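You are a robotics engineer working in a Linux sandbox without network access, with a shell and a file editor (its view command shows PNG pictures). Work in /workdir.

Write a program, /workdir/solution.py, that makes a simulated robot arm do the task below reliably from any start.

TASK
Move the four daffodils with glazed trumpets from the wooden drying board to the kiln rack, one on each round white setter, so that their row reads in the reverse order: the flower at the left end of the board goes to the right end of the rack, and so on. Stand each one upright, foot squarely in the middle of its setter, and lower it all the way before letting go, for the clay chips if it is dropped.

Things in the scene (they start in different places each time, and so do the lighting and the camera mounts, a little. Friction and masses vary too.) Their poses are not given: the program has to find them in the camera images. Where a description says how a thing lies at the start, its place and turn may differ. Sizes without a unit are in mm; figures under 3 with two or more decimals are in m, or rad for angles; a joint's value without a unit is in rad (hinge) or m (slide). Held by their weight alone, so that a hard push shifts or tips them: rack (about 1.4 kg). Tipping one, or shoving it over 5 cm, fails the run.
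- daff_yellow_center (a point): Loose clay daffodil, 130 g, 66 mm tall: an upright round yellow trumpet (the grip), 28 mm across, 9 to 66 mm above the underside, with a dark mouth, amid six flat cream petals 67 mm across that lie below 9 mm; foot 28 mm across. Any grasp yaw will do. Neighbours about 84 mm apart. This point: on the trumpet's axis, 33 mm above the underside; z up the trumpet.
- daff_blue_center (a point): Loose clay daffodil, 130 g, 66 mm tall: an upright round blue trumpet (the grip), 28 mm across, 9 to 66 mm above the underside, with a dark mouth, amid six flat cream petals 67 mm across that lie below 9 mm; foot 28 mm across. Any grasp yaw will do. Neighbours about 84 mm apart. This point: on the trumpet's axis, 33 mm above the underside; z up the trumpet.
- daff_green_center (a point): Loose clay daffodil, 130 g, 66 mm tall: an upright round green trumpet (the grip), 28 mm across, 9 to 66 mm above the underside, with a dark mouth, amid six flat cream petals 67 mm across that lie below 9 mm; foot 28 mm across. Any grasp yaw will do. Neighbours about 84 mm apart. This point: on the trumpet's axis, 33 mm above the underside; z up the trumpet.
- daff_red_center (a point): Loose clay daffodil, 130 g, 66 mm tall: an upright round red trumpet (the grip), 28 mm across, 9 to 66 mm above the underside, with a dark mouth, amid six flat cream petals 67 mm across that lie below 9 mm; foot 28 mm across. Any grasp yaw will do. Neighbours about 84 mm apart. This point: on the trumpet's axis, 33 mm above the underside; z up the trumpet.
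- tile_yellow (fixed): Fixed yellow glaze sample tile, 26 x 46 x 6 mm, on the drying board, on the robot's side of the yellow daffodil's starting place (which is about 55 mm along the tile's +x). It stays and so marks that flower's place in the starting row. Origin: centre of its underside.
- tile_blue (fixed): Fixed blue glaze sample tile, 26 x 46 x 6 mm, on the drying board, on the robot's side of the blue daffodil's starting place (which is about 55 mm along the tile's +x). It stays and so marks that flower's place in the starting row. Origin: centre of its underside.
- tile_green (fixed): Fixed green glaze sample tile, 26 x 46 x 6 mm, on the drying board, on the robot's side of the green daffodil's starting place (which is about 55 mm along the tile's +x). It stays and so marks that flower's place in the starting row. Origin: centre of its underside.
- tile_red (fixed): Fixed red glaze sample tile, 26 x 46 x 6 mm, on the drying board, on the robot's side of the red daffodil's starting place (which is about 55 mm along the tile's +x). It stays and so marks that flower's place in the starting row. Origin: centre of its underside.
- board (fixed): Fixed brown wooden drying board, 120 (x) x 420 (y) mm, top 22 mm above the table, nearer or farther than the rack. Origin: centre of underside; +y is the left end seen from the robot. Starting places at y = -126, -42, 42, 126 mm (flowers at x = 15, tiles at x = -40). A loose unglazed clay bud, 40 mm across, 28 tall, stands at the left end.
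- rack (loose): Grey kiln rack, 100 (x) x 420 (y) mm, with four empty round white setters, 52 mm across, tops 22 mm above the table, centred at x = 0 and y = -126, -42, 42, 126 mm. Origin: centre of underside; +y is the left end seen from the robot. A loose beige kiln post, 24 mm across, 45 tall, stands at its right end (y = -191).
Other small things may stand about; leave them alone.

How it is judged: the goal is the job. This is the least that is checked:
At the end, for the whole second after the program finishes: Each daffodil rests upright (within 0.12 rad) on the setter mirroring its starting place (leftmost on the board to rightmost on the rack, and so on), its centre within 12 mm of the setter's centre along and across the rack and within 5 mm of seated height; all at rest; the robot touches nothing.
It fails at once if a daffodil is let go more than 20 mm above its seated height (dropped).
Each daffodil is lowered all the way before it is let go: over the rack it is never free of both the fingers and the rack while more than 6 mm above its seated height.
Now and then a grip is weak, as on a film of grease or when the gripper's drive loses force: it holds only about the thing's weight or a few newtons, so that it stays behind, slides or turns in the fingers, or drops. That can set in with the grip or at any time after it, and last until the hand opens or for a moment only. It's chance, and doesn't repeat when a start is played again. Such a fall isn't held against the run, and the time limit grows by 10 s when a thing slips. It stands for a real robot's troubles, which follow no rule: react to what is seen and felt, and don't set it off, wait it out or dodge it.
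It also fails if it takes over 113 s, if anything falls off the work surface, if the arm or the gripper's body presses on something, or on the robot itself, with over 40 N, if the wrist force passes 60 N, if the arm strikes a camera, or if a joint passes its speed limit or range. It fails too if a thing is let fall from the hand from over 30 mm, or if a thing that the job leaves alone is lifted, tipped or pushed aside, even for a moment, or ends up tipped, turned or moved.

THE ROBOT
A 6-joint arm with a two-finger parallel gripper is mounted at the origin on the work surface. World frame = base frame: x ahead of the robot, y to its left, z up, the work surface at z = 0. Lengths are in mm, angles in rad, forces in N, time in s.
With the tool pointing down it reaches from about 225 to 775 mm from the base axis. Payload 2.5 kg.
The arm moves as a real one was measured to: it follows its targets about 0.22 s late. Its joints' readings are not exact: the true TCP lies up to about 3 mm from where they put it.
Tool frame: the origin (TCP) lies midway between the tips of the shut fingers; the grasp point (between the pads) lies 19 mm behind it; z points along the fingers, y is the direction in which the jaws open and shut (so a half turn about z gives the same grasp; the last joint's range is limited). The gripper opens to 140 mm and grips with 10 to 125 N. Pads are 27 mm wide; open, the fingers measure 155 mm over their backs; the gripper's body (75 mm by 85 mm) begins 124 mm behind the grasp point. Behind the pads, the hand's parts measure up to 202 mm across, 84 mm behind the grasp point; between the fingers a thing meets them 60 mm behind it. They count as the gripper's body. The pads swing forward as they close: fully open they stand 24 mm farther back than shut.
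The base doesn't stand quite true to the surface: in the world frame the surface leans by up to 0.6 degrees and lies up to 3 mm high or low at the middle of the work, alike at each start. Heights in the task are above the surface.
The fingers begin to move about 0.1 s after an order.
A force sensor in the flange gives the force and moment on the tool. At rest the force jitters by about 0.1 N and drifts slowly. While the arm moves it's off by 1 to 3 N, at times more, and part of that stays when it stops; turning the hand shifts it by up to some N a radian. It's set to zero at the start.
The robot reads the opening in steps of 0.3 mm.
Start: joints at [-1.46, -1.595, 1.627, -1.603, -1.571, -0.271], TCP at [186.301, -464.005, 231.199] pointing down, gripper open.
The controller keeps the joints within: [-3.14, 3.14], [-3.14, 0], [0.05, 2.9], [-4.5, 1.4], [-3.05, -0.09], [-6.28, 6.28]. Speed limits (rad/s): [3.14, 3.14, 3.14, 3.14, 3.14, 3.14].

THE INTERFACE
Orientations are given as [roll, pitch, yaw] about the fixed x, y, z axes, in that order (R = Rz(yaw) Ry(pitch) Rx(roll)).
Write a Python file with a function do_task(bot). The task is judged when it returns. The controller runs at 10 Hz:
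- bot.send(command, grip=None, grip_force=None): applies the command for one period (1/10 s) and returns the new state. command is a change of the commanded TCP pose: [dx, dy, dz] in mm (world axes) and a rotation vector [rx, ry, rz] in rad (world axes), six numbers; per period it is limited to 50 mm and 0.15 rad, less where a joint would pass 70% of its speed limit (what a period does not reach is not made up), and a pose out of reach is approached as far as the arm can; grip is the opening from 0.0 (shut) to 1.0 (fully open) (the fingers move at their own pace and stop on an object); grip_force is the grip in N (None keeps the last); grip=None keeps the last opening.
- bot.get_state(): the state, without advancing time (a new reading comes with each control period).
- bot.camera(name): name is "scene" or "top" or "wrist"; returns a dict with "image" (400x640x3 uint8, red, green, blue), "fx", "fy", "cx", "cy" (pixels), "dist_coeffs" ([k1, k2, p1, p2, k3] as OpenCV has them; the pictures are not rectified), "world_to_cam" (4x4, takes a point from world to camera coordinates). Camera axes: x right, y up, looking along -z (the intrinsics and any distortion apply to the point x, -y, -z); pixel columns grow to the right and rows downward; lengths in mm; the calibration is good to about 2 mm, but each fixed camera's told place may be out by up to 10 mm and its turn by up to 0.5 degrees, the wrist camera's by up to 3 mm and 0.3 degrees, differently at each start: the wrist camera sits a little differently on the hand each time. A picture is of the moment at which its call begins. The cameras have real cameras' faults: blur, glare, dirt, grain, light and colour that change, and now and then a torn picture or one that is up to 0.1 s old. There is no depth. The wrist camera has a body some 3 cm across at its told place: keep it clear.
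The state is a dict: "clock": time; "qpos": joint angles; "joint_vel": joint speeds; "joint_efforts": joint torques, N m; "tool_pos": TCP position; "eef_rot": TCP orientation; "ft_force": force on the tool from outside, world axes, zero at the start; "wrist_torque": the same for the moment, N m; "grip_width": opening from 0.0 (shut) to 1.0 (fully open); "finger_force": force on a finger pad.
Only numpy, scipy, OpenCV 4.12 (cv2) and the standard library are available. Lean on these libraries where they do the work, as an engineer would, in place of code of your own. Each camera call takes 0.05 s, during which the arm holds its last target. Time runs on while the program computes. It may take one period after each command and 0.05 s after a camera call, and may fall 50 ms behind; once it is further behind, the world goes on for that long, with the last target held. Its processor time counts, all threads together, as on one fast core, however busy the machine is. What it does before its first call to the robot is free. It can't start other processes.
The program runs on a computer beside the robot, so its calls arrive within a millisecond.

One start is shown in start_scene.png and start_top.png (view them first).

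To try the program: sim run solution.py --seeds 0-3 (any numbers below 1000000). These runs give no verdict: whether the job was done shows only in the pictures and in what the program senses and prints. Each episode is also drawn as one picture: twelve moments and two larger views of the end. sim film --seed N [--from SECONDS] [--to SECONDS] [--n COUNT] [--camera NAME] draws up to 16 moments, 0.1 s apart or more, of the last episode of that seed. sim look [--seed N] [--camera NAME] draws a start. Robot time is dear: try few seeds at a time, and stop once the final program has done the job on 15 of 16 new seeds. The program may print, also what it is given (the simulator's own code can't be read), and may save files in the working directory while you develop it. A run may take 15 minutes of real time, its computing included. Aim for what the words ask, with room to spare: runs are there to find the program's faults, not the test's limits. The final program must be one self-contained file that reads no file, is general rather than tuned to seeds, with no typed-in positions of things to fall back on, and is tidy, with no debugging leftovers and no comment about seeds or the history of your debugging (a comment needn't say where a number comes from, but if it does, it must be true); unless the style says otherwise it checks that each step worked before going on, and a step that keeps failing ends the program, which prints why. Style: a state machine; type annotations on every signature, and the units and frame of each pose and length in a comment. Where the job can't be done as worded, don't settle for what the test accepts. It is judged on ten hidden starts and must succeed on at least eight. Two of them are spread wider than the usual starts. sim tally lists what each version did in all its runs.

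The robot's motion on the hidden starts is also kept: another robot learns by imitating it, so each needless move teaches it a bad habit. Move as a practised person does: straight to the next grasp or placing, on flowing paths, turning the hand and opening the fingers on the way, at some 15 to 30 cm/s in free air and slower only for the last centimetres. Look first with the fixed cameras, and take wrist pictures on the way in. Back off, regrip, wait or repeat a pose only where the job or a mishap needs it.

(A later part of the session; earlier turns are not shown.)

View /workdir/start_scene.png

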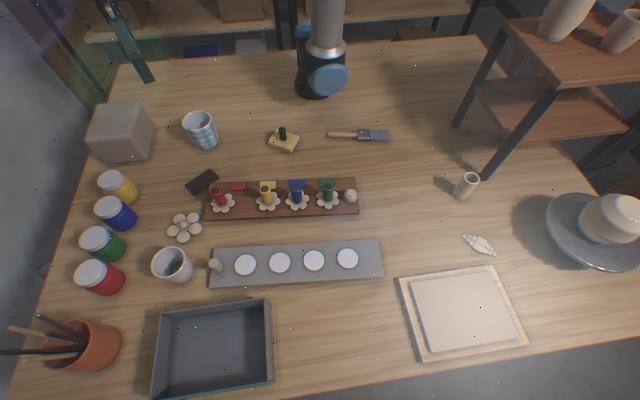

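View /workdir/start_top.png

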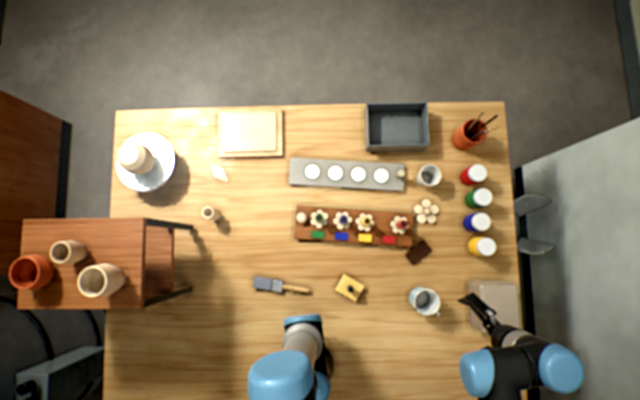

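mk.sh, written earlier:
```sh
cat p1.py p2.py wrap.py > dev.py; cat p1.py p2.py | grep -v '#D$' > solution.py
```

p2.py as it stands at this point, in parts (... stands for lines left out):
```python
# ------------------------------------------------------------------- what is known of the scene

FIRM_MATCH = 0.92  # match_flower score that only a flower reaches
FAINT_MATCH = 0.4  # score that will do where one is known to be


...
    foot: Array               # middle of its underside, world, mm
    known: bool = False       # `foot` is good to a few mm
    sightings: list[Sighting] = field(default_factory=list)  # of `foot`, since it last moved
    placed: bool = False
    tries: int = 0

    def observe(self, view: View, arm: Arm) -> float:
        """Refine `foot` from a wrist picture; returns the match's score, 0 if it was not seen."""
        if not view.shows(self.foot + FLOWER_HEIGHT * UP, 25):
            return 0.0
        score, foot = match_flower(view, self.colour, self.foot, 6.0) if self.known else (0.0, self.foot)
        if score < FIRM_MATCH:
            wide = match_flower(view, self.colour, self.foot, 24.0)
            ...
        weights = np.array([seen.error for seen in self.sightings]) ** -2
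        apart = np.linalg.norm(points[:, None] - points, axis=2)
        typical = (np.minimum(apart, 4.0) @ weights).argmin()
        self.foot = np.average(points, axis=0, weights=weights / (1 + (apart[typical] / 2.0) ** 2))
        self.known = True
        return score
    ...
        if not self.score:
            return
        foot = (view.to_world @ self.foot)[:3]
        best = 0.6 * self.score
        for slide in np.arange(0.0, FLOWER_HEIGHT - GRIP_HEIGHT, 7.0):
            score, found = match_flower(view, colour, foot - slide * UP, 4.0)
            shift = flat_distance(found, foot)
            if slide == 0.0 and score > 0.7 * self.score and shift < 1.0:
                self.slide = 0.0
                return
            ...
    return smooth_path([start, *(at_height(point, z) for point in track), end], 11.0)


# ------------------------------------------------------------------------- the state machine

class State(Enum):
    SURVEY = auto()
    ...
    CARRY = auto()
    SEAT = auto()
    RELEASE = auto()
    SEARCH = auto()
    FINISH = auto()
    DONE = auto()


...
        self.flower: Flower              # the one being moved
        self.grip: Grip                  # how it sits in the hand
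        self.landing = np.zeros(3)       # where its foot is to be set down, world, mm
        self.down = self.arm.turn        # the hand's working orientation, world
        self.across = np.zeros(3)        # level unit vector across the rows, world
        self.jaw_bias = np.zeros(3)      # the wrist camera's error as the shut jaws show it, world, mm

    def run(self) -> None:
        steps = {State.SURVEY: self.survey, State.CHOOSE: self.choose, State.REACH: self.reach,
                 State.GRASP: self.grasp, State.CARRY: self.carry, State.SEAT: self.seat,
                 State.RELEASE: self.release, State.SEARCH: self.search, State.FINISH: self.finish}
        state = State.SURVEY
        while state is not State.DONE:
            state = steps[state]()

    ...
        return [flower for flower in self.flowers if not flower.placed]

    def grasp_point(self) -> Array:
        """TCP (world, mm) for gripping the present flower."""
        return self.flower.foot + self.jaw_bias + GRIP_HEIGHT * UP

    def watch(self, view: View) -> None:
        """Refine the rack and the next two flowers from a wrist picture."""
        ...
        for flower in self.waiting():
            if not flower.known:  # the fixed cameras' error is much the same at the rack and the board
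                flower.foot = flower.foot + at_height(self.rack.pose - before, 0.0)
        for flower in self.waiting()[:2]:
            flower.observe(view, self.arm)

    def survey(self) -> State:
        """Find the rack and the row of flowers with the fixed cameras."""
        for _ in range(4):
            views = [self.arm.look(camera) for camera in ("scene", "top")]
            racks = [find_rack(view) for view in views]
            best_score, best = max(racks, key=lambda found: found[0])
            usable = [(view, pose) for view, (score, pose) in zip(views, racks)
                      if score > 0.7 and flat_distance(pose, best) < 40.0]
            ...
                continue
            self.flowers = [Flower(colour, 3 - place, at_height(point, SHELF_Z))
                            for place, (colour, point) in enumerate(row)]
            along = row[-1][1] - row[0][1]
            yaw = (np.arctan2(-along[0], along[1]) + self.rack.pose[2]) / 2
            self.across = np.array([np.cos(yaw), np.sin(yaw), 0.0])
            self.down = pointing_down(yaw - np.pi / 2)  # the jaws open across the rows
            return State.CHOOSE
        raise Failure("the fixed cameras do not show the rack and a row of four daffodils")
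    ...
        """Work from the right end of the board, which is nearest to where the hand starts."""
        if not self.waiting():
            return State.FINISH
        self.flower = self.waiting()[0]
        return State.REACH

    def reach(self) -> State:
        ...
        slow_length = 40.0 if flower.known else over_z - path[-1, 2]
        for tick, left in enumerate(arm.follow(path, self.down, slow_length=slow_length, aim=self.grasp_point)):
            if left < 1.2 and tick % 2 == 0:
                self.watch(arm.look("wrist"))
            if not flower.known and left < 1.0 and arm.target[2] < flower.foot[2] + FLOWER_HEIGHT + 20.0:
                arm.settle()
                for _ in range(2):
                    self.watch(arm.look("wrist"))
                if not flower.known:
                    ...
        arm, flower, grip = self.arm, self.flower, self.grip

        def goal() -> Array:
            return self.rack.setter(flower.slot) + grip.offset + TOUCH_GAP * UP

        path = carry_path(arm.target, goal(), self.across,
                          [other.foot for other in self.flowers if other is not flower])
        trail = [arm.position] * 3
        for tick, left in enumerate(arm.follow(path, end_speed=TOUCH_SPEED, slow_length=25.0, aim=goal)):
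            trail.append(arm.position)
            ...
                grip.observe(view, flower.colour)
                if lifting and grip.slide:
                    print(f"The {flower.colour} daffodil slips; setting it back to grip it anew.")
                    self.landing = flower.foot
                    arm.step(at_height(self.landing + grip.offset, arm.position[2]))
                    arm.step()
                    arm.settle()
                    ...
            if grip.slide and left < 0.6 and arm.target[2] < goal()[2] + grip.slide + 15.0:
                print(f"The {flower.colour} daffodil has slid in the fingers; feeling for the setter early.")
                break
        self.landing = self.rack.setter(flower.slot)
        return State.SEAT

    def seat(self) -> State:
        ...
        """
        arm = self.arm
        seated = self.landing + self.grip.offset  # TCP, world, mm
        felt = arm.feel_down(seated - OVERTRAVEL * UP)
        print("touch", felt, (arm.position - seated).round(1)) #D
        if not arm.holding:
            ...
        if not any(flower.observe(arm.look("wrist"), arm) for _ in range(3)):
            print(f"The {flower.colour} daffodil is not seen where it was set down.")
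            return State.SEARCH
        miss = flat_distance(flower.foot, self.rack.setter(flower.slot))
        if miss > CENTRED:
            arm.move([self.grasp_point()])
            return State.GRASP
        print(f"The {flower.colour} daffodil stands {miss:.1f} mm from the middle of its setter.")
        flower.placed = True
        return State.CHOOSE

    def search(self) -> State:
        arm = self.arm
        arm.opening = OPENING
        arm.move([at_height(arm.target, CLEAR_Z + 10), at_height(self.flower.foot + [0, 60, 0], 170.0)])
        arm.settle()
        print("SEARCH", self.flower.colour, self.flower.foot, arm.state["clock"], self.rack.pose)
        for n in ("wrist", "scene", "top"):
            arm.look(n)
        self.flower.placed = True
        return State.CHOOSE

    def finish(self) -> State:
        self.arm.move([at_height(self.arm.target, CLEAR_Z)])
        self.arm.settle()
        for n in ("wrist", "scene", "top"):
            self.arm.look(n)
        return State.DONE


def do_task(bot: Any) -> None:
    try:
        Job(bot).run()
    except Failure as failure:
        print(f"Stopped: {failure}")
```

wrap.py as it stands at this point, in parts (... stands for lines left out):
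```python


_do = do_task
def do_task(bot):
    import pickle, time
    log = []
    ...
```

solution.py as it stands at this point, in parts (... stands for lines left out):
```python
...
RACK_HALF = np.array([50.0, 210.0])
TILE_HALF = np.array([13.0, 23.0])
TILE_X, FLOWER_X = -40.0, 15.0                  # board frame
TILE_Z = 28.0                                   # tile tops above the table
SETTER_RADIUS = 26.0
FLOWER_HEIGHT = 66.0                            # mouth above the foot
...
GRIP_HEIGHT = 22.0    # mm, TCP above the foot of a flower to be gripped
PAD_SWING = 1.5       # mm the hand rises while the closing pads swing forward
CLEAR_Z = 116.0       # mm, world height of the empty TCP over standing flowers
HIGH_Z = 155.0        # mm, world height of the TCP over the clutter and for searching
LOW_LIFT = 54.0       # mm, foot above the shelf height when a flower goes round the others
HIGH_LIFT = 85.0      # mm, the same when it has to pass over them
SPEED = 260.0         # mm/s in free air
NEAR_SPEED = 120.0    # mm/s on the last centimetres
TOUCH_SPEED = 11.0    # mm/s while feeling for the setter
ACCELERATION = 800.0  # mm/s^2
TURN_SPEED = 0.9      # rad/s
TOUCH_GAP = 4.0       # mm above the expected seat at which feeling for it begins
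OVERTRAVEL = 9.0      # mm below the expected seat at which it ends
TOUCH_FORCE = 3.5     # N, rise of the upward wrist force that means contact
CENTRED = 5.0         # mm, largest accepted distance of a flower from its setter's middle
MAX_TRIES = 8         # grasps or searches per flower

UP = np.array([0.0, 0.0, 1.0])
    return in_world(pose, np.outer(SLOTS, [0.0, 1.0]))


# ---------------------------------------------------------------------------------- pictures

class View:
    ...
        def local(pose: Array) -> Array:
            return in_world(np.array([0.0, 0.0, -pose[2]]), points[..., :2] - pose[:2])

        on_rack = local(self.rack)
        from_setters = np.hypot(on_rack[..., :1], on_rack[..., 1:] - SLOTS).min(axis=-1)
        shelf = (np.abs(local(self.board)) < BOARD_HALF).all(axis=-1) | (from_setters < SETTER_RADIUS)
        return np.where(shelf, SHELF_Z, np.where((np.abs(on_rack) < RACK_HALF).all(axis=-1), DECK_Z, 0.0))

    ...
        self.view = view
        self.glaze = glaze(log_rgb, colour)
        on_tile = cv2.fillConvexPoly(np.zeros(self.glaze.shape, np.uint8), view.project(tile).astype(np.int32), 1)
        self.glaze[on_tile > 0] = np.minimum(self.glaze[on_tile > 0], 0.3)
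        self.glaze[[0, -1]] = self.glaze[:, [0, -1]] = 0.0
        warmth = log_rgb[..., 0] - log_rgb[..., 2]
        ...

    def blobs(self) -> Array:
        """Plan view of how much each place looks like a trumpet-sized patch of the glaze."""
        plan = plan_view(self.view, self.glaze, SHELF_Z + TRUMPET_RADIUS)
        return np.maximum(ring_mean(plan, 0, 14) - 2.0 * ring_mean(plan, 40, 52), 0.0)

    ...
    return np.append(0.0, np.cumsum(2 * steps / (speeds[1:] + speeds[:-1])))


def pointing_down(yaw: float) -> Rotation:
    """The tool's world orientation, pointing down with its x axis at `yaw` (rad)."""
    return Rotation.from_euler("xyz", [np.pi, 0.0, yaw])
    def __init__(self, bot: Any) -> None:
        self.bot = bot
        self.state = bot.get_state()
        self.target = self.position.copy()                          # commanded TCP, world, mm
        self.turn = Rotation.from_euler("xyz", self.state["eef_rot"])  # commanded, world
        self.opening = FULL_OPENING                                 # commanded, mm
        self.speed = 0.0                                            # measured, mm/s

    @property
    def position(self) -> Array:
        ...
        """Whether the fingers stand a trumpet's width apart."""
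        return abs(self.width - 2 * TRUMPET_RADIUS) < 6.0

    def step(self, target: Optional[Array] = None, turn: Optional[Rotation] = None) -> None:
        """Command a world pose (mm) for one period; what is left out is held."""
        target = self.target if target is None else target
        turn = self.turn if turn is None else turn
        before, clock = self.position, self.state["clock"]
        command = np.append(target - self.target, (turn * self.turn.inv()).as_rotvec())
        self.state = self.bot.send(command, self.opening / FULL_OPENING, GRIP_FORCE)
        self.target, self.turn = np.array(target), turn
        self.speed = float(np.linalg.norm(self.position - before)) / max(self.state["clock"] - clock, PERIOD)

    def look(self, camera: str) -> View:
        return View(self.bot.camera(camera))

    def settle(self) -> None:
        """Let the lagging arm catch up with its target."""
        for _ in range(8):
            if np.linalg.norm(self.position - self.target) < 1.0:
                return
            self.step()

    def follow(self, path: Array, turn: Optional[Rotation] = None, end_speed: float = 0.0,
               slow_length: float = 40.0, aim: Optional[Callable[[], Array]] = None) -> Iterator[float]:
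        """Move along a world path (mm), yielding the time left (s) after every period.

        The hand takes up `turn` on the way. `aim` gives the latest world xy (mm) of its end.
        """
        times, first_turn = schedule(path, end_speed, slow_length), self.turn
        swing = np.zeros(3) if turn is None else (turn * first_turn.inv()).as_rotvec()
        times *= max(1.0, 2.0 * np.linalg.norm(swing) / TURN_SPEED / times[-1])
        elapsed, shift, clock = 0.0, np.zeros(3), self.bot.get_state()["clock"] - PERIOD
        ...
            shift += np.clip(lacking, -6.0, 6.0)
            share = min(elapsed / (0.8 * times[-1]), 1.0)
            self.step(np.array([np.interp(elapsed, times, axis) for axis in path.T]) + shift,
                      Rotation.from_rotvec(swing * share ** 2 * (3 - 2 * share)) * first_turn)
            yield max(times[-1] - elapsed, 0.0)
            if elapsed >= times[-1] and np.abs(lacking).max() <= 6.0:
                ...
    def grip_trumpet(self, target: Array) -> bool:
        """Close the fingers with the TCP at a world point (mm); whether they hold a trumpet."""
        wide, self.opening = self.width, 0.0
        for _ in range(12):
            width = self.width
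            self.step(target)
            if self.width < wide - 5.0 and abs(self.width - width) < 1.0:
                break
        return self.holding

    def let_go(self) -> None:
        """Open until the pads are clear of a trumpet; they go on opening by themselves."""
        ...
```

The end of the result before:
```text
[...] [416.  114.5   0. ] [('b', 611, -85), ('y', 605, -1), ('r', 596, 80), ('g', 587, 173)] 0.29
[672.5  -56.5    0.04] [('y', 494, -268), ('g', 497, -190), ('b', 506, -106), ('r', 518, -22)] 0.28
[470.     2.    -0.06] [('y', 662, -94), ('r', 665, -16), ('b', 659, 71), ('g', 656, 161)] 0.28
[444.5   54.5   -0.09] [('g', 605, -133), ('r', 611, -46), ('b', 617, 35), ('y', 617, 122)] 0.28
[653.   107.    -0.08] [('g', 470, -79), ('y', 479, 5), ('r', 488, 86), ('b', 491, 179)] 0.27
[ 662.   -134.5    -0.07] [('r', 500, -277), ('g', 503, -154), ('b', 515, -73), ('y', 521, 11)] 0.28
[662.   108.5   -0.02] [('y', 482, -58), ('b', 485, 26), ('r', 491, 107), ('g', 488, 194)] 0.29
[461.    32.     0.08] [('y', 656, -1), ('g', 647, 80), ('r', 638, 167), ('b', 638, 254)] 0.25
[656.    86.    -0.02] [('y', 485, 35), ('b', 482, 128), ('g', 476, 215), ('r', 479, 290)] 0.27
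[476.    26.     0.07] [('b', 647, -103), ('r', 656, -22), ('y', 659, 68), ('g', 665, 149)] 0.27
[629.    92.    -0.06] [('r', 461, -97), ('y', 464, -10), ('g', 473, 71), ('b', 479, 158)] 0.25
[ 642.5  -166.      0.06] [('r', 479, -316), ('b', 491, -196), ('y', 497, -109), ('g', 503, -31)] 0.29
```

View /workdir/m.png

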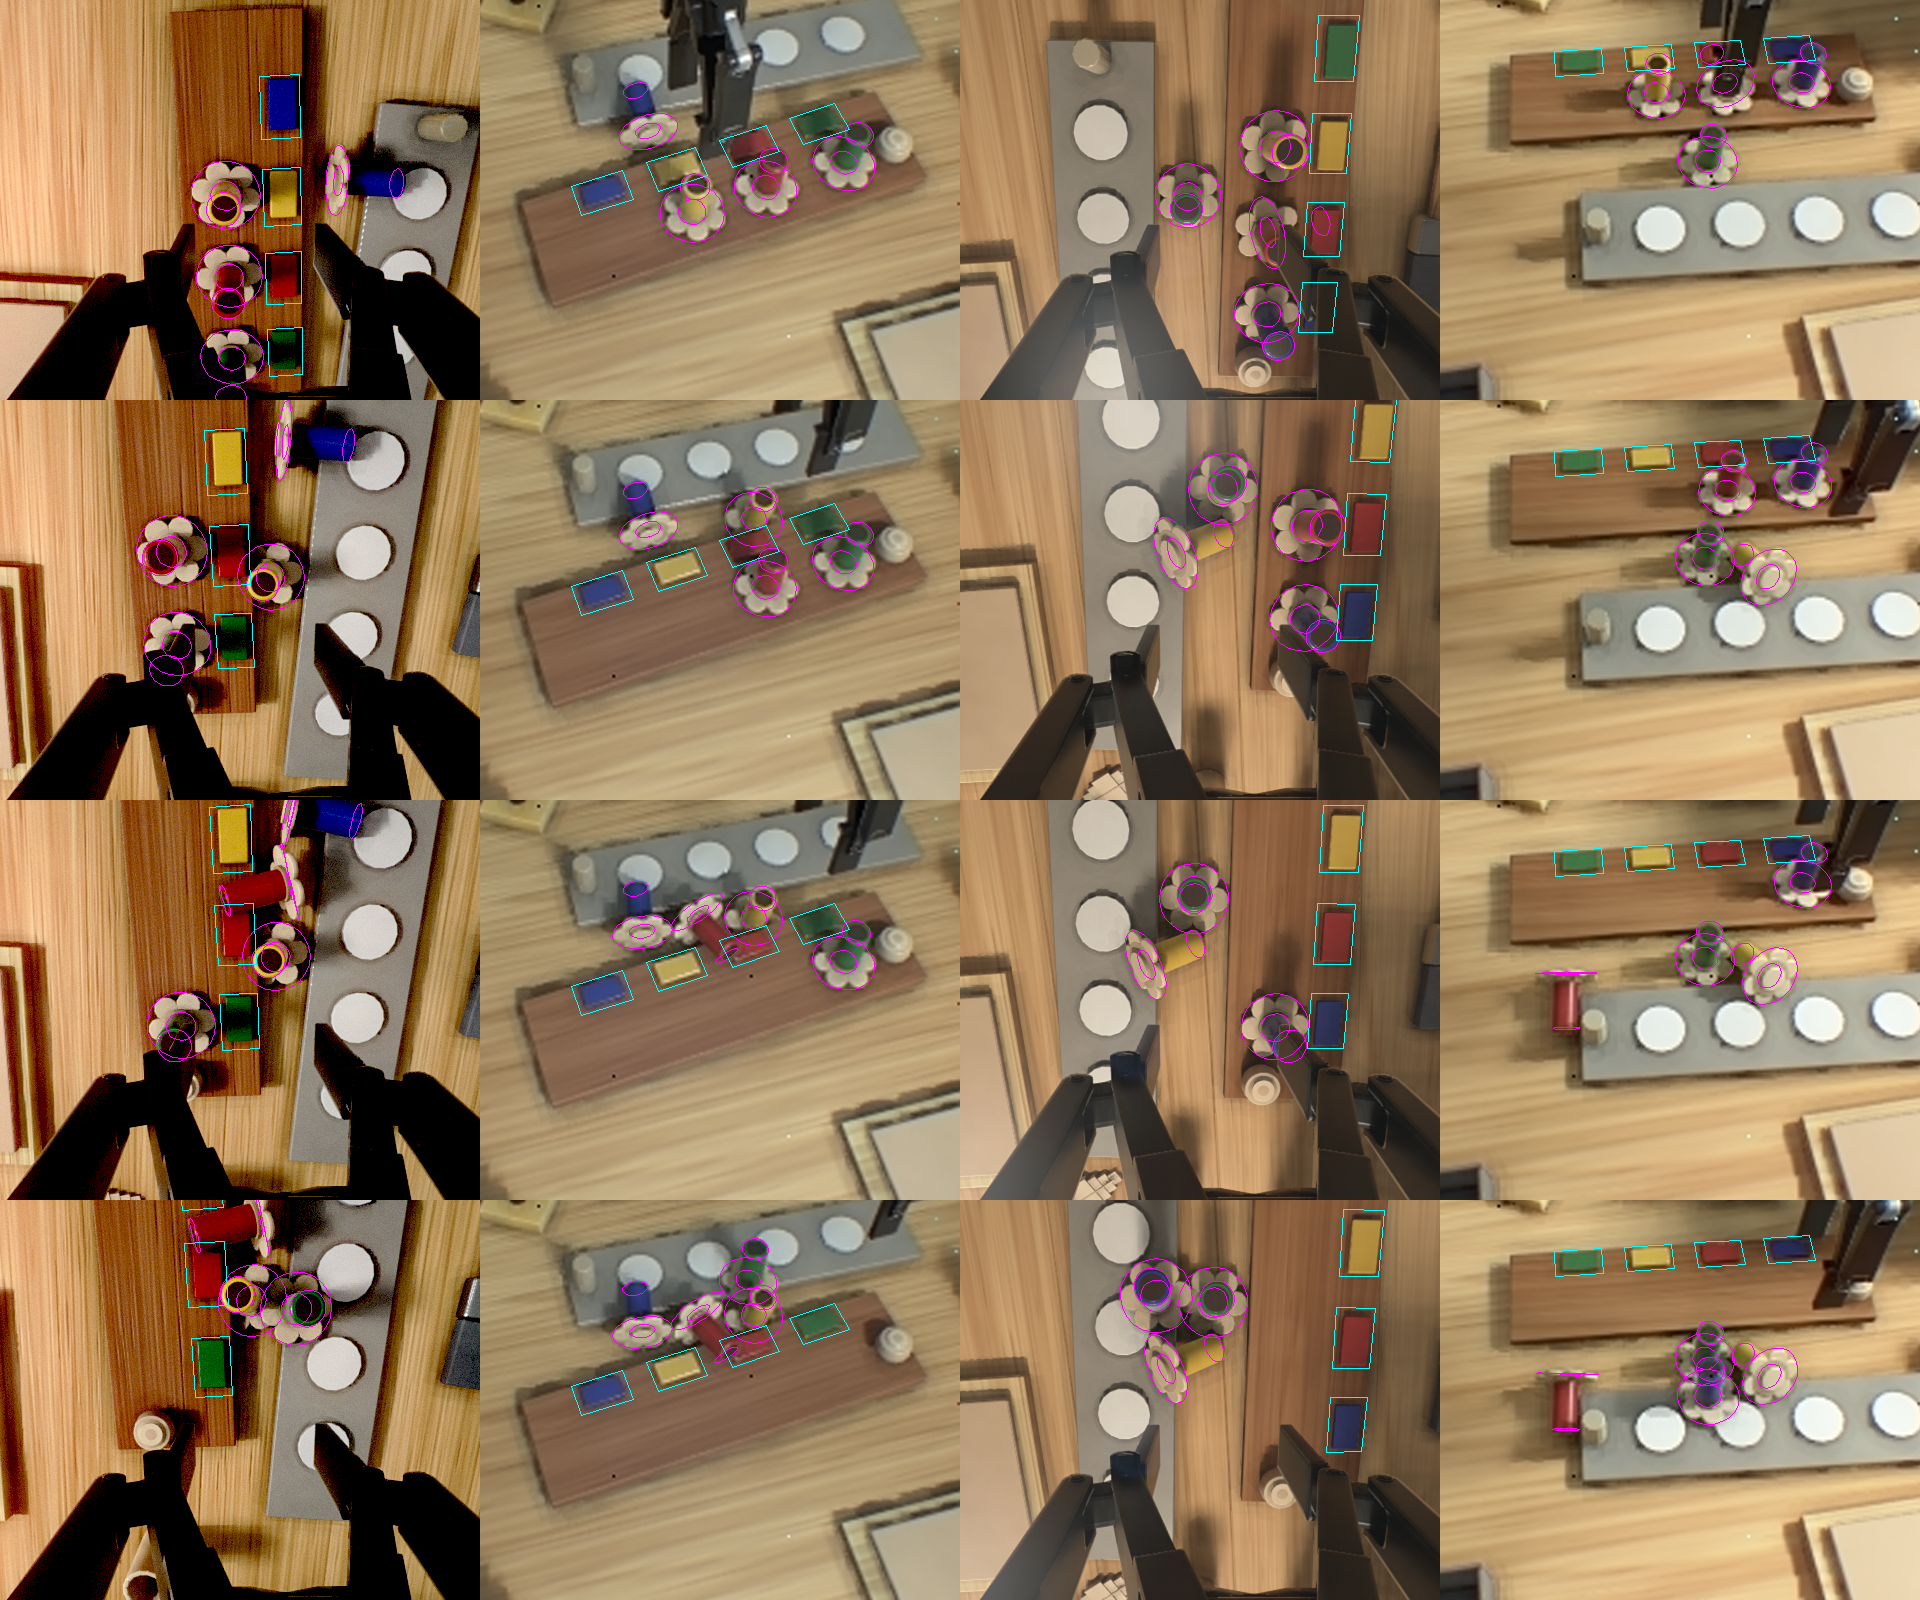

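```bash
cd /workdir; python3 - <<'E'
s=open('p1.py').read()
def rep(a,b,n=1):
    global s
    assert s.count(a)>=1,a
    s=s.replace(a,b)
rep("np.minimum(self.glaze[on_tile > 0], 0.3)","np.minimum(self.glaze[on_tile > 0], 0.25)")
rep("plan = plan_view(self.view, self.glaze, SHELF_Z","plan = plan_view(self.view, np.maximum(self.glaze - 0.25, 0.0), SHELF_Z")
rep("TOUCH_FORCE = 3.5 ","TOUCH_FORCE = 6.0 ")
rep("TURN_SPEED = 0.9      # rad/s","TURN_SPEED = 1.0      # rad/s at most")
rep('''        on_rack = local(self.rack)
''','''        on_board, on_rack = local(self.board), local(self.rack)
        on_tile = ((np.abs(on_board[..., 0] - TILE_X) < TILE_HALF[0])
                   & (np.abs(on_board[..., 1:] - SLOTS).min(axis=-1) < TILE_HALF[1]))
''')
a=s.index("        shelf = (np.abs(local(self.board))");b=s.index("    def tile(")
s=s[:a]+'''        return np.select([on_tile, (np.abs(on_board) < BOARD_HALF).all(axis=-1) | (from_setters < SETTER_RADIUS),
                          (np.abs(on_rack) < RACK_HALF).all(axis=-1)], [TILE_Z, SHELF_Z, DECK_Z], 0.0)

'''+s[b:]
a=s.index("def pointing_down");b=s.index("class Arm")
s=s[:a]+'''def orientation(turn: Array) -> Rotation:
    """The tool's world orientation for `turn` = [yaw, lean] in rad; the jaws always open level.

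    At lean 0 it points down with its x axis, the wrist camera's side, at the yaw. A positive lean
    swings the fingertips towards that side and lays the hand back, camera uppermost.
    """
    return Rotation.from_euler("xyz", [np.pi, -turn[1], turn[0]])


'''+s[b:]
rep('''        self.target = self.position.copy()                          # commanded TCP, world, mm
        self.turn = Rotation.from_euler("xyz", self.state["eef_rot"])  # commanded, world
        self.opening = FULL_OPENING                                 # commanded, mm
        self.speed = 0.0                                            # measured, mm/s
''','''        self.target = self.position.copy()                     # commanded TCP, world, mm
        self.turn = np.array([self.state["eef_rot"][2], 0.0])  # commanded [yaw, lean], world, rad
        self.opening = FULL_OPENING                            # commanded, mm
        self.speed = 0.0                                       # measured, mm/s
''')
rep("turn: Optional[Rotation]","turn: Optional[Array]")
rep("(turn * self.turn.inv()).as_rotvec())","(orientation(turn) * orientation(self.turn).inv()).as_rotvec())")
rep('"""Command a world pose (mm) for one period','"""Command a world point (mm) and [yaw, lean] (rad) for one period')
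rep("swing = np.zeros(3) if turn is None else (turn * first_turn.inv()).as_rotvec()","swing = np.zeros(2) if turn is None else turn - first_turn")
rep("Rotation.from_rotvec(swing * share ** 2 * (3 - 2 * share)) * first_turn)","first_turn + swing * share ** 2 * (3 - 2 * share))")
rep("The hand takes up `turn` on the way. `aim` gives the latest world xy (mm) of its end.","The hand takes up `turn` = [yaw, lean] (rad) on the way. `aim` gives the latest world xy (mm)\n        of the path's end, which it reaches at `end_speed` (mm/s) after `slow_length` slow mm.")
rep('''    def look(self, camera: str) -> View:
        return View(self.bot.camera(camera))
''','''    def look(self) -> View:
        """A wrist picture."""
        return View(self.bot.camera("wrist"))
''')
rep('''    def move(self, corners: list[Array], turn: Optional[Array] = None) -> None:
        """Move from the present target through world points (mm)."""
        for _ in self.follow(smooth_path([self.target, *corners], 12.0), turn):''','''    def move(self, corners: list[Array], turn: Optional[Array] = None) -> None:
        """Move from the present target through world points (mm), taking up [yaw, lean] (rad)."""
        for _ in self.follow(smooth_path([self.target, *corners], 12.0), turn):''')
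rep('''        for _ in range(8):
            if np.linalg.norm(self.position - self.target) < 1.0:
                return
            self.step()
''','''        for _ in range(12):
            if np.linalg.norm(self.position - self.target) < 1.0:
                return
            self.step()
        if np.linalg.norm(self.position - self.target) > 6.0:
            raise Failure(f"the arm cannot reach {self.target.round()}")
''')
open('p1.py','w').write(s)

s=open('p2.py').read()
rep("FIRM_MATCH = 0.92 ","FIRM_MATCH = 0.72  ");rep("FAINT_MATCH = 0.4 ","FAINT_MATCH = 0.36 ")
rep('arm.look("wrist")','arm.look()')
rep("self.foot, 6.0) if self.known","self.foot, 5.0) if self.known")
rep('''    placed: bool = False
''','''    placed: bool = False
    doubted: bool = False     # a falling flower may have struck it
''')
rep('''            shift = flat_distance(found, foot)
            if slide == 0.0 and score > 0.7 * self.score and shift < 1.0:''','''            shift = abs((found - foot) @ along)
            if slide == 0.0 and score > 0.6 * self.score and shift < 1.1:''')
rep('''        best = 0.6 * self.score
''','''        along = unit(at_height(view.to_world[:3, 1], 0.0))  # the jaws let it move only this way
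        best = max(0.6 * self.score, FAINT_MATCH)
''')
rep('''# ------------------------------------------------------------------------- the state machine
''','''# ------------------------------------------------------------------ standing a flower up again

MAX_LEAN = 0.85       # rad the hand may lean from the vertical
SELF_RIGHTING = 0.55  # rad of tilt from which a flower on its petals' edge rocks back upright
CLUTTER_Z = 110.0     # mm, world height kept clear beside the hand's work
# Balls round the open hand, the wrist camera and the wrist: tool-frame x, y, z and radius, mm.
HAND = np.array([*([0.0, side * y, z, radius] for side in (-1, 1)
                   for y, z, radius in ((38, -14, 12), (38, -45, 13), (52, -85, 18), (48, -115, 22))),
                 [0, 0, -150, 46], [0, 0, -200, 46], [69, -13, -223, 22], [0, 0, -270, 55], [0, 0, -344, 65]])


def hand_fits(tcp: Array, turn: Array, ground: Ground, others: list[Array]) -> bool:
    """Whether the open hand can be at a world point (mm) and [yaw, lean] (rad).

    It must be in reach and clear of the ground, the bud, the post, any clutter and the flowers
    whose feet are at `others` (world, mm).
    """
    rotation = orientation(turn)
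    tips = tcp + rotation.apply(list(itertools.product((-14, 0, 14), (-44, -30, -16, 16, 30, 44), (0,))))
    balls, radii = tcp + rotation.apply(HAND[:, :3]), HAND[:, 3]
    bottoms, wrist = balls[:, 2] - radii, balls[-1]
    aside = np.linalg.norm(balls[:, :2] - tcp[:2], axis=1) > 150.0
    pillars = [(foot[:2], TRUMPET_RADIUS, foot[2] + FLOWER_HEIGHT) for foot in others]  # xy, radius, top
    pillars += [(in_world(ground.board, BUD_XY), 20.0, SHELF_Z + 28.0),
                (in_world(ground.rack, POST_XY), 12.0, DECK_Z + 45.0)]
    gaps = [np.hypot(np.maximum(np.linalg.norm(balls[:, :2] - xy, axis=1) - radius, 0.0),
                     np.maximum(balls[:, 2] - top, 0.0)) - radii for xy, radius, top in pillars]
    return bool(np.all(tips[:, 2] > ground.height(tips) + 3.0) and np.all(bottoms[aside] > CLUTTER_Z)
                and np.min(gaps) > 3.0 and 320.0 < np.hypot(*wrist[:2]) < 840.0 and abs(wrist[1]) < 400.0)


@dataclass
class Righting:
    """A grasp on a fallen flower and the way to stand it on the board."""
    grasp: Array       # TCP, world, mm
    grasp_turn: Array  # [yaw, lean], rad
    stand: Array       # TCP when the flower should touch the board, world, mm
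    stand_turn: Array  # [yaw, lean], rad
    spot: Array        # its foot when it stands there, world, mm


def plan_righting(pose: Pose, ground: Ground, others: list[Array], home_yaw: float) -> Optional[Righting]:
    """Share the flower's tilt between the hand's lean one way to grasp and the other to set down.

    `others` are the other flowers' feet (world, mm); the yaw stays within pi of `home_yaw` (rad).
    """
    def near_home(yaw: float) -> float:
        return home_yaw + (yaw - home_yaw + np.pi) % (2 * np.pi) - np.pi

    upright = pose.tilt < UPRIGHT
    axis, tilt = (UP, 0.0) if upright else (pose.axis, pose.tilt)
    headings = np.arange(6) * np.pi / 6 if upright else [np.arctan2(axis[1], axis[0])]
    grasps = []
    for heading, side, lean, height, depth in itertools.product(
            headings, (1, -1), np.linspace(0.0, min(tilt, MAX_LEAN), 9), (42.0, 50.0), (16.0, 11.0, 6.0)):
        turn = np.array([near_home(heading + np.pi * (side > 0)), side * lean])
        inward = orientation(turn).apply(UP)
        tcp = pose.foot + height * axis + depth * inward
        if (tilt - lean < MAX_LEAN + SELF_RIGHTING
                and all(hand_fits(tcp - back * inward, turn, ground, others) for back in (0.0, 30.0))):
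            grasps.append((0.15 * abs(turn[0] - home_yaw) - lean - 0.02 * depth + 0.01 * height, tcp, turn, side))

    spots = [at_height(in_world(ground.board, [FLOWER_X, y]), SHELF_Z) for y in np.arange(-150.0, 91.0, 20.0)]
    spots = sorted((spot for spot in spots if all(flat_distance(spot, foot) > 88.0 for foot in others)),
                   key=lambda spot: flat_distance(spot, pose.foot))
    for (_, tcp, turn, side), spot in itertools.product(sorted(grasps, key=lambda grasp: grasp[0])[:6], spots):
        lean = min(tilt - abs(turn[1]), MAX_LEAN)
        rest = tilt - abs(turn[1]) - lean  # the tilt left over
        held_foot = orientation(turn).inv().apply(pose.foot - tcp)  # tool frame, mm
        raised = max(TRUMPET_RADIUS * np.sin(rest), PETAL_RADIUS * np.sin(rest) - 4.0)
        for yaw in sorted(home_yaw + np.arange(-6, 7) * np.pi / 6, key=lambda yaw: abs(yaw - turn[0])):
            stand_turn = np.array([yaw, -side * lean])
            stand = spot + raised * UP - orientation(stand_turn).apply(held_foot)
            if hand_fits(stand - 6.0 * UP, stand_turn, ground, others):
                return Righting(tcp, turn, stand, stand_turn, spot)
    return None


# ------------------------------------------------------------------------- the state machine
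''')
rep("    SEARCH = auto()\n","    SEARCH = auto()\n    STAND_UP = auto()\n")
rep("State.SEARCH: self.search, State.FINISH","State.SEARCH: self.search,\n                 State.STAND_UP: self.stand_up, State.FINISH")
rep("self.down = self.arm.turn        # the hand's working orientation, world","self.down = self.arm.turn        # the hand's working [yaw, lean], world, rad")
rep("pointing_down(yaw - np.pi / 2)","np.array([yaw - np.pi / 2, 0.0])")
rep('''as the shut jaws show it, world, mm
''','''as the shut jaws show it, world, mm
        self.first_shot: dict[str, Any]  # the scene camera's picture of the start
        self.first_row: Array            # the flowers' xy at the start, right to left, by the fixed cameras, world, mm
        self.first_rack: Array           # the rack's pose by the fixed cameras, world [mm, mm, rad]
        self.scene_rack: Array           # the same by the scene camera alone
        self.board: Optional[Array] = None  # world [mm, mm, rad]; only a search needs it
        self.righting: Righting
''')
rep('''            views = [self.arm.look(camera) for camera in ("scene", "top")]
''','''            shots = [self.arm.bot.camera(name) for name in ("scene", "top")]
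            views = [View(shot) for shot in shots]
''')
rep("            best_score, best = max(","            _, best = max(")
rep('''            along = row[-1][1] - row[0][1]
            yaw = (np.arctan2(-along[0], along[1]) + self.rack.pose[2]) / 2
''','''            self.first_shot, self.first_row = shots[0], np.array([point for _, point in row])
            self.first_rack = self.rack.pose
            self.scene_rack = usable[0][1] if usable[0][0] is views[0] else self.rack.pose
            yaw = (row_yaw(self.first_row) + self.rack.pose[2]) / 2
''')
rep('''        self.flower = self.waiting()[0]
        return State.REACH''','''        self.flower = self.waiting()[0]
        return State.SEARCH if self.flower.doubted else State.REACH''')
rep('''        """TCP (world, mm) for gripping the present flower."""
        return self.flower.foot + self.jaw_bias + GRIP_HEIGHT * UP
''','''        """TCP (world, mm) for gripping the present flower; above the tiles even for one on the table."""
        foot = self.flower.foot
        return at_height(foot + self.jaw_bias, max(foot[2] + GRIP_HEIGHT, TILE_Z + 8.0))

    def other_feet(self) -> list[Array]:
        """World points (mm) at which the other flowers stand."""
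        return [other.foot for other in self.flowers if other is not self.flower]
''')
rep('''        for flower in self.waiting()[:2]:
''','''        for flower in [self.flower, *[other for other in self.waiting() if other is not self.flower][:1]]:
''')
rep('''            return self.rack.setter(flower.slot) + grip.offset + TOUCH_GAP * UP

        path = carry_path(arm.target, goal(), self.across,
                          [other.foot for other in self.flowers if other is not flower])
''','''            return self.rack.setter(flower.slot) + grip.offset + gap * UP

        gap = TOUCH_GAP if flower.foot[2] == SHELF_Z else 2.5 * TOUCH_GAP  # other heights are less sure
        path = carry_path(arm.target, goal(), self.across, self.other_feet())
''')
rep("        self.foot = np.average(points, axis=0, weights=weights / (1 + (apart[typical] / 2.0) ** 2))","        self.foot = at_height(np.average(points, axis=0, weights=weights / (1 + (apart[typical] / 2.0) ** 2)),\n                              self.foot[2])")
rep("                    self.landing = flower.foot\n","                    self.landing, self.overtravel = flower.foot, 2.0\n")
rep("        self.landing = self.rack.setter(flower.slot)\n","        self.landing, self.overtravel = self.rack.setter(flower.slot), OVERTRAVEL\n")
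rep("seated - OVERTRAVEL * UP","seated - self.overtravel * UP")
rep("        self.down = self.arm.turn ","        self.overtravel = OVERTRAVEL     # how far below that the ground may be, mm\n        self.down = self.arm.turn ")
rep('''        miss = flat_distance(flower.foot, self.rack.setter(flower.slot))
        if miss > CENTRED:
            arm.move([self.grasp_point()])
            return State.GRASP
        print(f"The {flower.colour} daffodil stands {miss:.1f} mm from the middle of its setter.")
        flower.placed = True
        return State.CHOOSE
''','''        if self.accept():
            return State.CHOOSE
        arm.move([self.grasp_point()])
        return State.GRASP
''')
rep('''    def survey(self)''','''    def accept(self) -> bool:
        """Count the present flower, seen upright, as placed if it is in its setter's middle."""
        flower = self.flower
        miss = float(np.linalg.norm(flower.foot - self.rack.setter(flower.slot)))
        flower.placed = miss <= CENTRED
        if flower.placed:
            print(f"The {flower.colour} daffodil stands {miss:.1f} mm from the middle of its setter.")
        return flower.placed

    def scene_view(self, shot: dict[str, Any]) -> View:
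        """A scene picture, its camera moved so that it sees the rack where the wrist camera does."""
        return View(shot, at_height(self.rack.pose - self.scene_rack, 0.0))

    def ground(self) -> Ground:
        if self.board is None:
            yaw = row_yaw(self.first_row)
            places = in_world(np.array([0.0, 0.0, yaw]), [[FLOWER_X, slot] for slot in SLOTS])
            middle = np.median(self.first_row - places, axis=0) + (self.rack.pose - self.first_rack)[:2]
            view = self.scene_view(self.first_shot)
            self.board = find_board(view, balanced(view, self.rack.pose),
                                    [flower.colour for flower in self.flowers], np.append(middle, yaw))
        return Ground(self.board, self.rack.pose)

    def lookout(self, point: Array) -> Array:
        """TCP (world, mm) with the wrist camera over a world point (mm), not far left of the rows."""
        tcp = at_height(point + orientation(self.down).apply([-60.0, 0.0, 0.0]), LOOKOUT_Z)
        tcp[1] = min(tcp[1], max(self.first_row[-1, 1], self.rack.setter(3)[1]) + 40.0)
        tcp[:2] *= min(1.0, 750.0 / np.hypot(*tcp[:2]))
        return tcp

    def doubt_neighbours(self, view: View, points: list[Array]) -> None:
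        """Have flowers near the world points (mm) of a fall seen afresh before they are trusted."""
        for other in self.flowers:
            if other is not self.flower and min(flat_distance(other.foot, point) for point in points) < 100.0:
                other.sightings, other.known = [], False
                seen = other.observe(view, self.arm)
                if other.placed and (not seen or flat_distance(other.foot, self.rack.setter(other.slot)) > CENTRED):
                    other.placed, other.doubted = False, True

    def survey(self)''')
a=s.index("    def search(self)");b=s.index("def do_task")
s=s[:a]+'''    def search(self) -> State:
        """Look down from over where the flower was last, and find how it stands or lies."""
        arm, flower = self.arm, self.flower
        flower.count_try()
        arm.opening = OPENING
        arm.move([at_height(arm.target, max(arm.target[2], CLEAR_Z + 15.0)), self.lookout(flower.foot)], self.down)
        arm.settle()
        views = [arm.look(), self.scene_view(arm.bot.camera("scene"))]
        ground = self.ground()
        tile = ground.tile(3 - flower.slot)
        clues = [Clues(view, balanced(view, self.rack.pose), flower.colour, tile) for view in views]
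        nearness = 1.0 / (1.0 + (np.hypot(PLAN_X - flower.foot[0], PLAN_Y - flower.foot[1]) / 300.0) ** 2)
        poses = []
        for _, point in plan_peaks((clues[0].blobs() + 0.1) * (clues[1].blobs() + 0.1) * nearness, 3):
            poses.append(fit_pose(clues, ground, point))
            if poses[-1].score > 0.85:
                break
        pose = max(poses, key=lambda found: found.score)
        print("search", [round(p.score, 2) for p in poses], pose.foot.round(), round(pose.tilt, 2), arm.state["clock"]) #D
        if pose.score < 0.62:
            print(f"The {flower.colour} daffodil is not in view; looking from another place.")
            flower.foot = flower.foot + 70.0 * (-1) ** flower.tries * self.across * (flower.tries + 1) / 2
            return State.SEARCH
        last, flower.foot = flower.foot, pose.foot + FLOWER_HEIGHT / 2 * (pose.axis - UP)
        if not flower.doubted:
            self.doubt_neighbours(views[0], [last, pose.foot])
        if pose.score < 1.0 and flat_distance(self.lookout(flower.foot), arm.target) > 60.0:
            return State.SEARCH
        flower.doubted = False

        if pose.tilt < UPRIGHT:
            floor = float(ground.height(pose.foot))
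            flower.put_at(at_height(pose.foot, floor) if abs(pose.foot[2] - floor) < 6.0 else pose.foot)
            flower.observe(views[0], arm)
            if self.accept():
                return State.CHOOSE
            if hand_fits(self.grasp_point(), self.down, ground, self.other_feet()):
                return State.REACH
        righting = plan_righting(pose, ground, self.other_feet(), self.down[0])
        if righting is None:
            raise Failure(f"the {flower.colour} daffodil lies at {pose.foot.round()}, tilted by "
                          f"{pose.tilt:.1f} rad, where the hand cannot safely take it")
        self.righting = righting
        print(righting) #D
        return State.STAND_UP

    def stand_up(self) -> State:
        """Pick up a fallen flower and stand it on the board, to be taken from above as usual."""
        arm, flower, plan = self.arm, self.flower, self.righting
        print(f"Standing the {flower.colour} daffodil up again.")
        before = plan.grasp - 60.0 * orientation(plan.grasp_turn).apply(UP)
        arm.move([at_height(before, LOOKOUT_Z)], plan.grasp_turn * [1.0, 0.0])
        arm.move([at_height(before, max(before[2], CLEAR_Z))], plan.grasp_turn)
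        arm.move([before, plan.grasp])
        arm.settle()
        held = arm.grip_trumpet(plan.grasp)
        for corners, turn in (([at_height(plan.grasp, CLEAR_Z)], plan.grasp_turn),
                              ([at_height(plan.grasp, HIGH_Z)], plan.grasp_turn * [1.0, 0.0]),
                              ([at_height(plan.stand, HIGH_Z)], plan.stand_turn * [1.0, 0.0]),
                              ([at_height(plan.stand, CLEAR_Z)], plan.stand_turn),
                              ([plan.stand + 12.0 * UP], plan.stand_turn)):
            if held:
                arm.move(corners, turn)
                held = arm.holding
                flower.foot = at_height(arm.position, SHELF_Z)
        if held:
            felt = arm.feel_down(plan.stand - OVERTRAVEL * UP)
            print("stand touch", felt, (arm.position - plan.stand).round(1)) #D
            flower.foot = plan.spot
        arm.let_go()
        back = arm.target - 40.0 * orientation(arm.turn).apply(UP)
        arm.move([back, at_height(back, max(back[2], CLEAR_Z + 15.0))])
        arm.move([at_height(arm.target, LOOKOUT_Z)], arm.turn * [1.0, 0.0])
        if not held:
            print(f"The {flower.colour} daffodil is not in the fingers.")
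        return State.SEARCH

    def finish(self) -> State:
        """Draw the open hand up, clear of the last flower."""
        self.arm.move([at_height(self.arm.target, max(self.arm.target[2], CLEAR_Z))])
        print("All four daffodils stand on their setters in the reverse order.")
        return State.DONE


'''+s[b:]
open('p2.py','w').write(s)
s=open('p1.py').read()
rep("TILE_Z = 28.0 ","BUD_XY = np.array([15.0, 184.0])                # board frame\nPOST_XY = np.array([0.0, -191.0])               # rack frame\nTILE_Z = 28.0 ")
rep("HIGH_Z = 155.0        # mm, world height of the TCP over the clutter and for searching\n","HIGH_Z = 155.0        # mm, the same over the clutter\nLOOKOUT_Z = 170.0     # mm, the same when searching\n")
rep("MAX_TRIES = 8 ","UPRIGHT = 0.12        # rad of tilt up to which a flower is gripped from straight above\nMAX_TRIES = 10")
rep('''# ---------------------------------------------------------------------------------- pictures''','''def row_yaw(points: Array) -> float:
    """World yaw (rad) of the frame whose y runs along a row of world xy points (mm), right to left."""
    along = points[-1] - points[0]
    return float(np.arctan2(-along[0], along[1]))


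# ---------------------------------------------------------------------------------- pictures''')
open('p1.py','w').write(s)
E
cat >> mk.sh <<'E'
cat p1.py p2.py wrap.py drop.py > devdrop.py
E
sh mk.sh
cat > t6.py <<'E'
from solution import *
import time
np.set_printoptions(precision=2,suppress=True,linewidth=200)
print(orientation([0,.5]).apply(np.eye(3)))
rng=np.random.default_rng(0)
for board,rack in(([587,40,.09],[417,112,-.02]),([464,44,-.08],[647,103,-.1]),([470,-160,.05],[645,-165,.06]),([640,140,.08],[461,32,.08])):
  G=Ground(np.array(board,float),np.array(rack,float));res=[];tt=0
  for i in range(40):
    k=rng.integers(4);F=[at_height(in_world(G.board,[15,y]),22) for y in SLOTS];S=[at_height(p,22) for p in row_points(G.rack)][::-1]
    oth=S[:k]+F[k+1:];u=rng.uniform(.3,.9);c=F[k]*(1-u)+S[k]*u+rng.normal(0,20,3)
    h=rng.uniform(0,6.28);d=np.array([np.cos(h),np.sin(h),0]);f=c-33*d;m=c+33*d
    if min(min(flat_distance(o,f)-25,flat_distance(o,m),flat_distance(o,c)) for o in oth)<40:continue
    f[2]=G.height(f)+31;m[2]=max(G.height(m),G.height(m+np.cross(d,UP)*8),G.height(m-np.cross(d,UP)*8))+14
    p=Pose(1,f,unit(m-f));t=time.time();r=plan_righting(p,G,oth,-1.57);tt=max(tt,time.time()-t);res.append((round(p.tilt,1),r is not None))
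  print(np.mean([r[1] for r in res]),len(res),[r[0] for r in res if not r[1]],tt)
E
python3 t6.py
```

```text
[[ 0.88  0.    0.48]
 [-0.   -1.    0.  ]
 [ 0.48 -0.   -0.88]]
0.5757575757575758 33 [1.8, 2.0, 2.1, 2.1, 2.1, 1.5, 2.2, 2.2, 1.8, 1.6, 1.5, 2.1, 2.0, 1.5] 0.016283035278320312
0.3793103448275862 29 [1.8, 1.8, 2.0, 1.8, 2.1, 1.6, 1.5, 1.8, 1.8, 1.8, 2.0, 2.0, 1.8, 2.1, 1.8, 1.6, 1.8, 2.0] 0.018373966217041016
0.5483870967741935 31 [1.8, 1.8, 1.8, 1.8, 2.1, 2.1, 1.8, 1.8, 1.8, 1.8, 2.1, 2.1, 1.8, 2.1] 0.01757979393005371
0.5483870967741935 31 [2.1, 1.8, 2.0, 1.6, 2.2, 1.8, 1.8, 1.6, 1.8, 2.1, 1.6, 1.8, 1.8, 1.8] 0.040932416915893555
```

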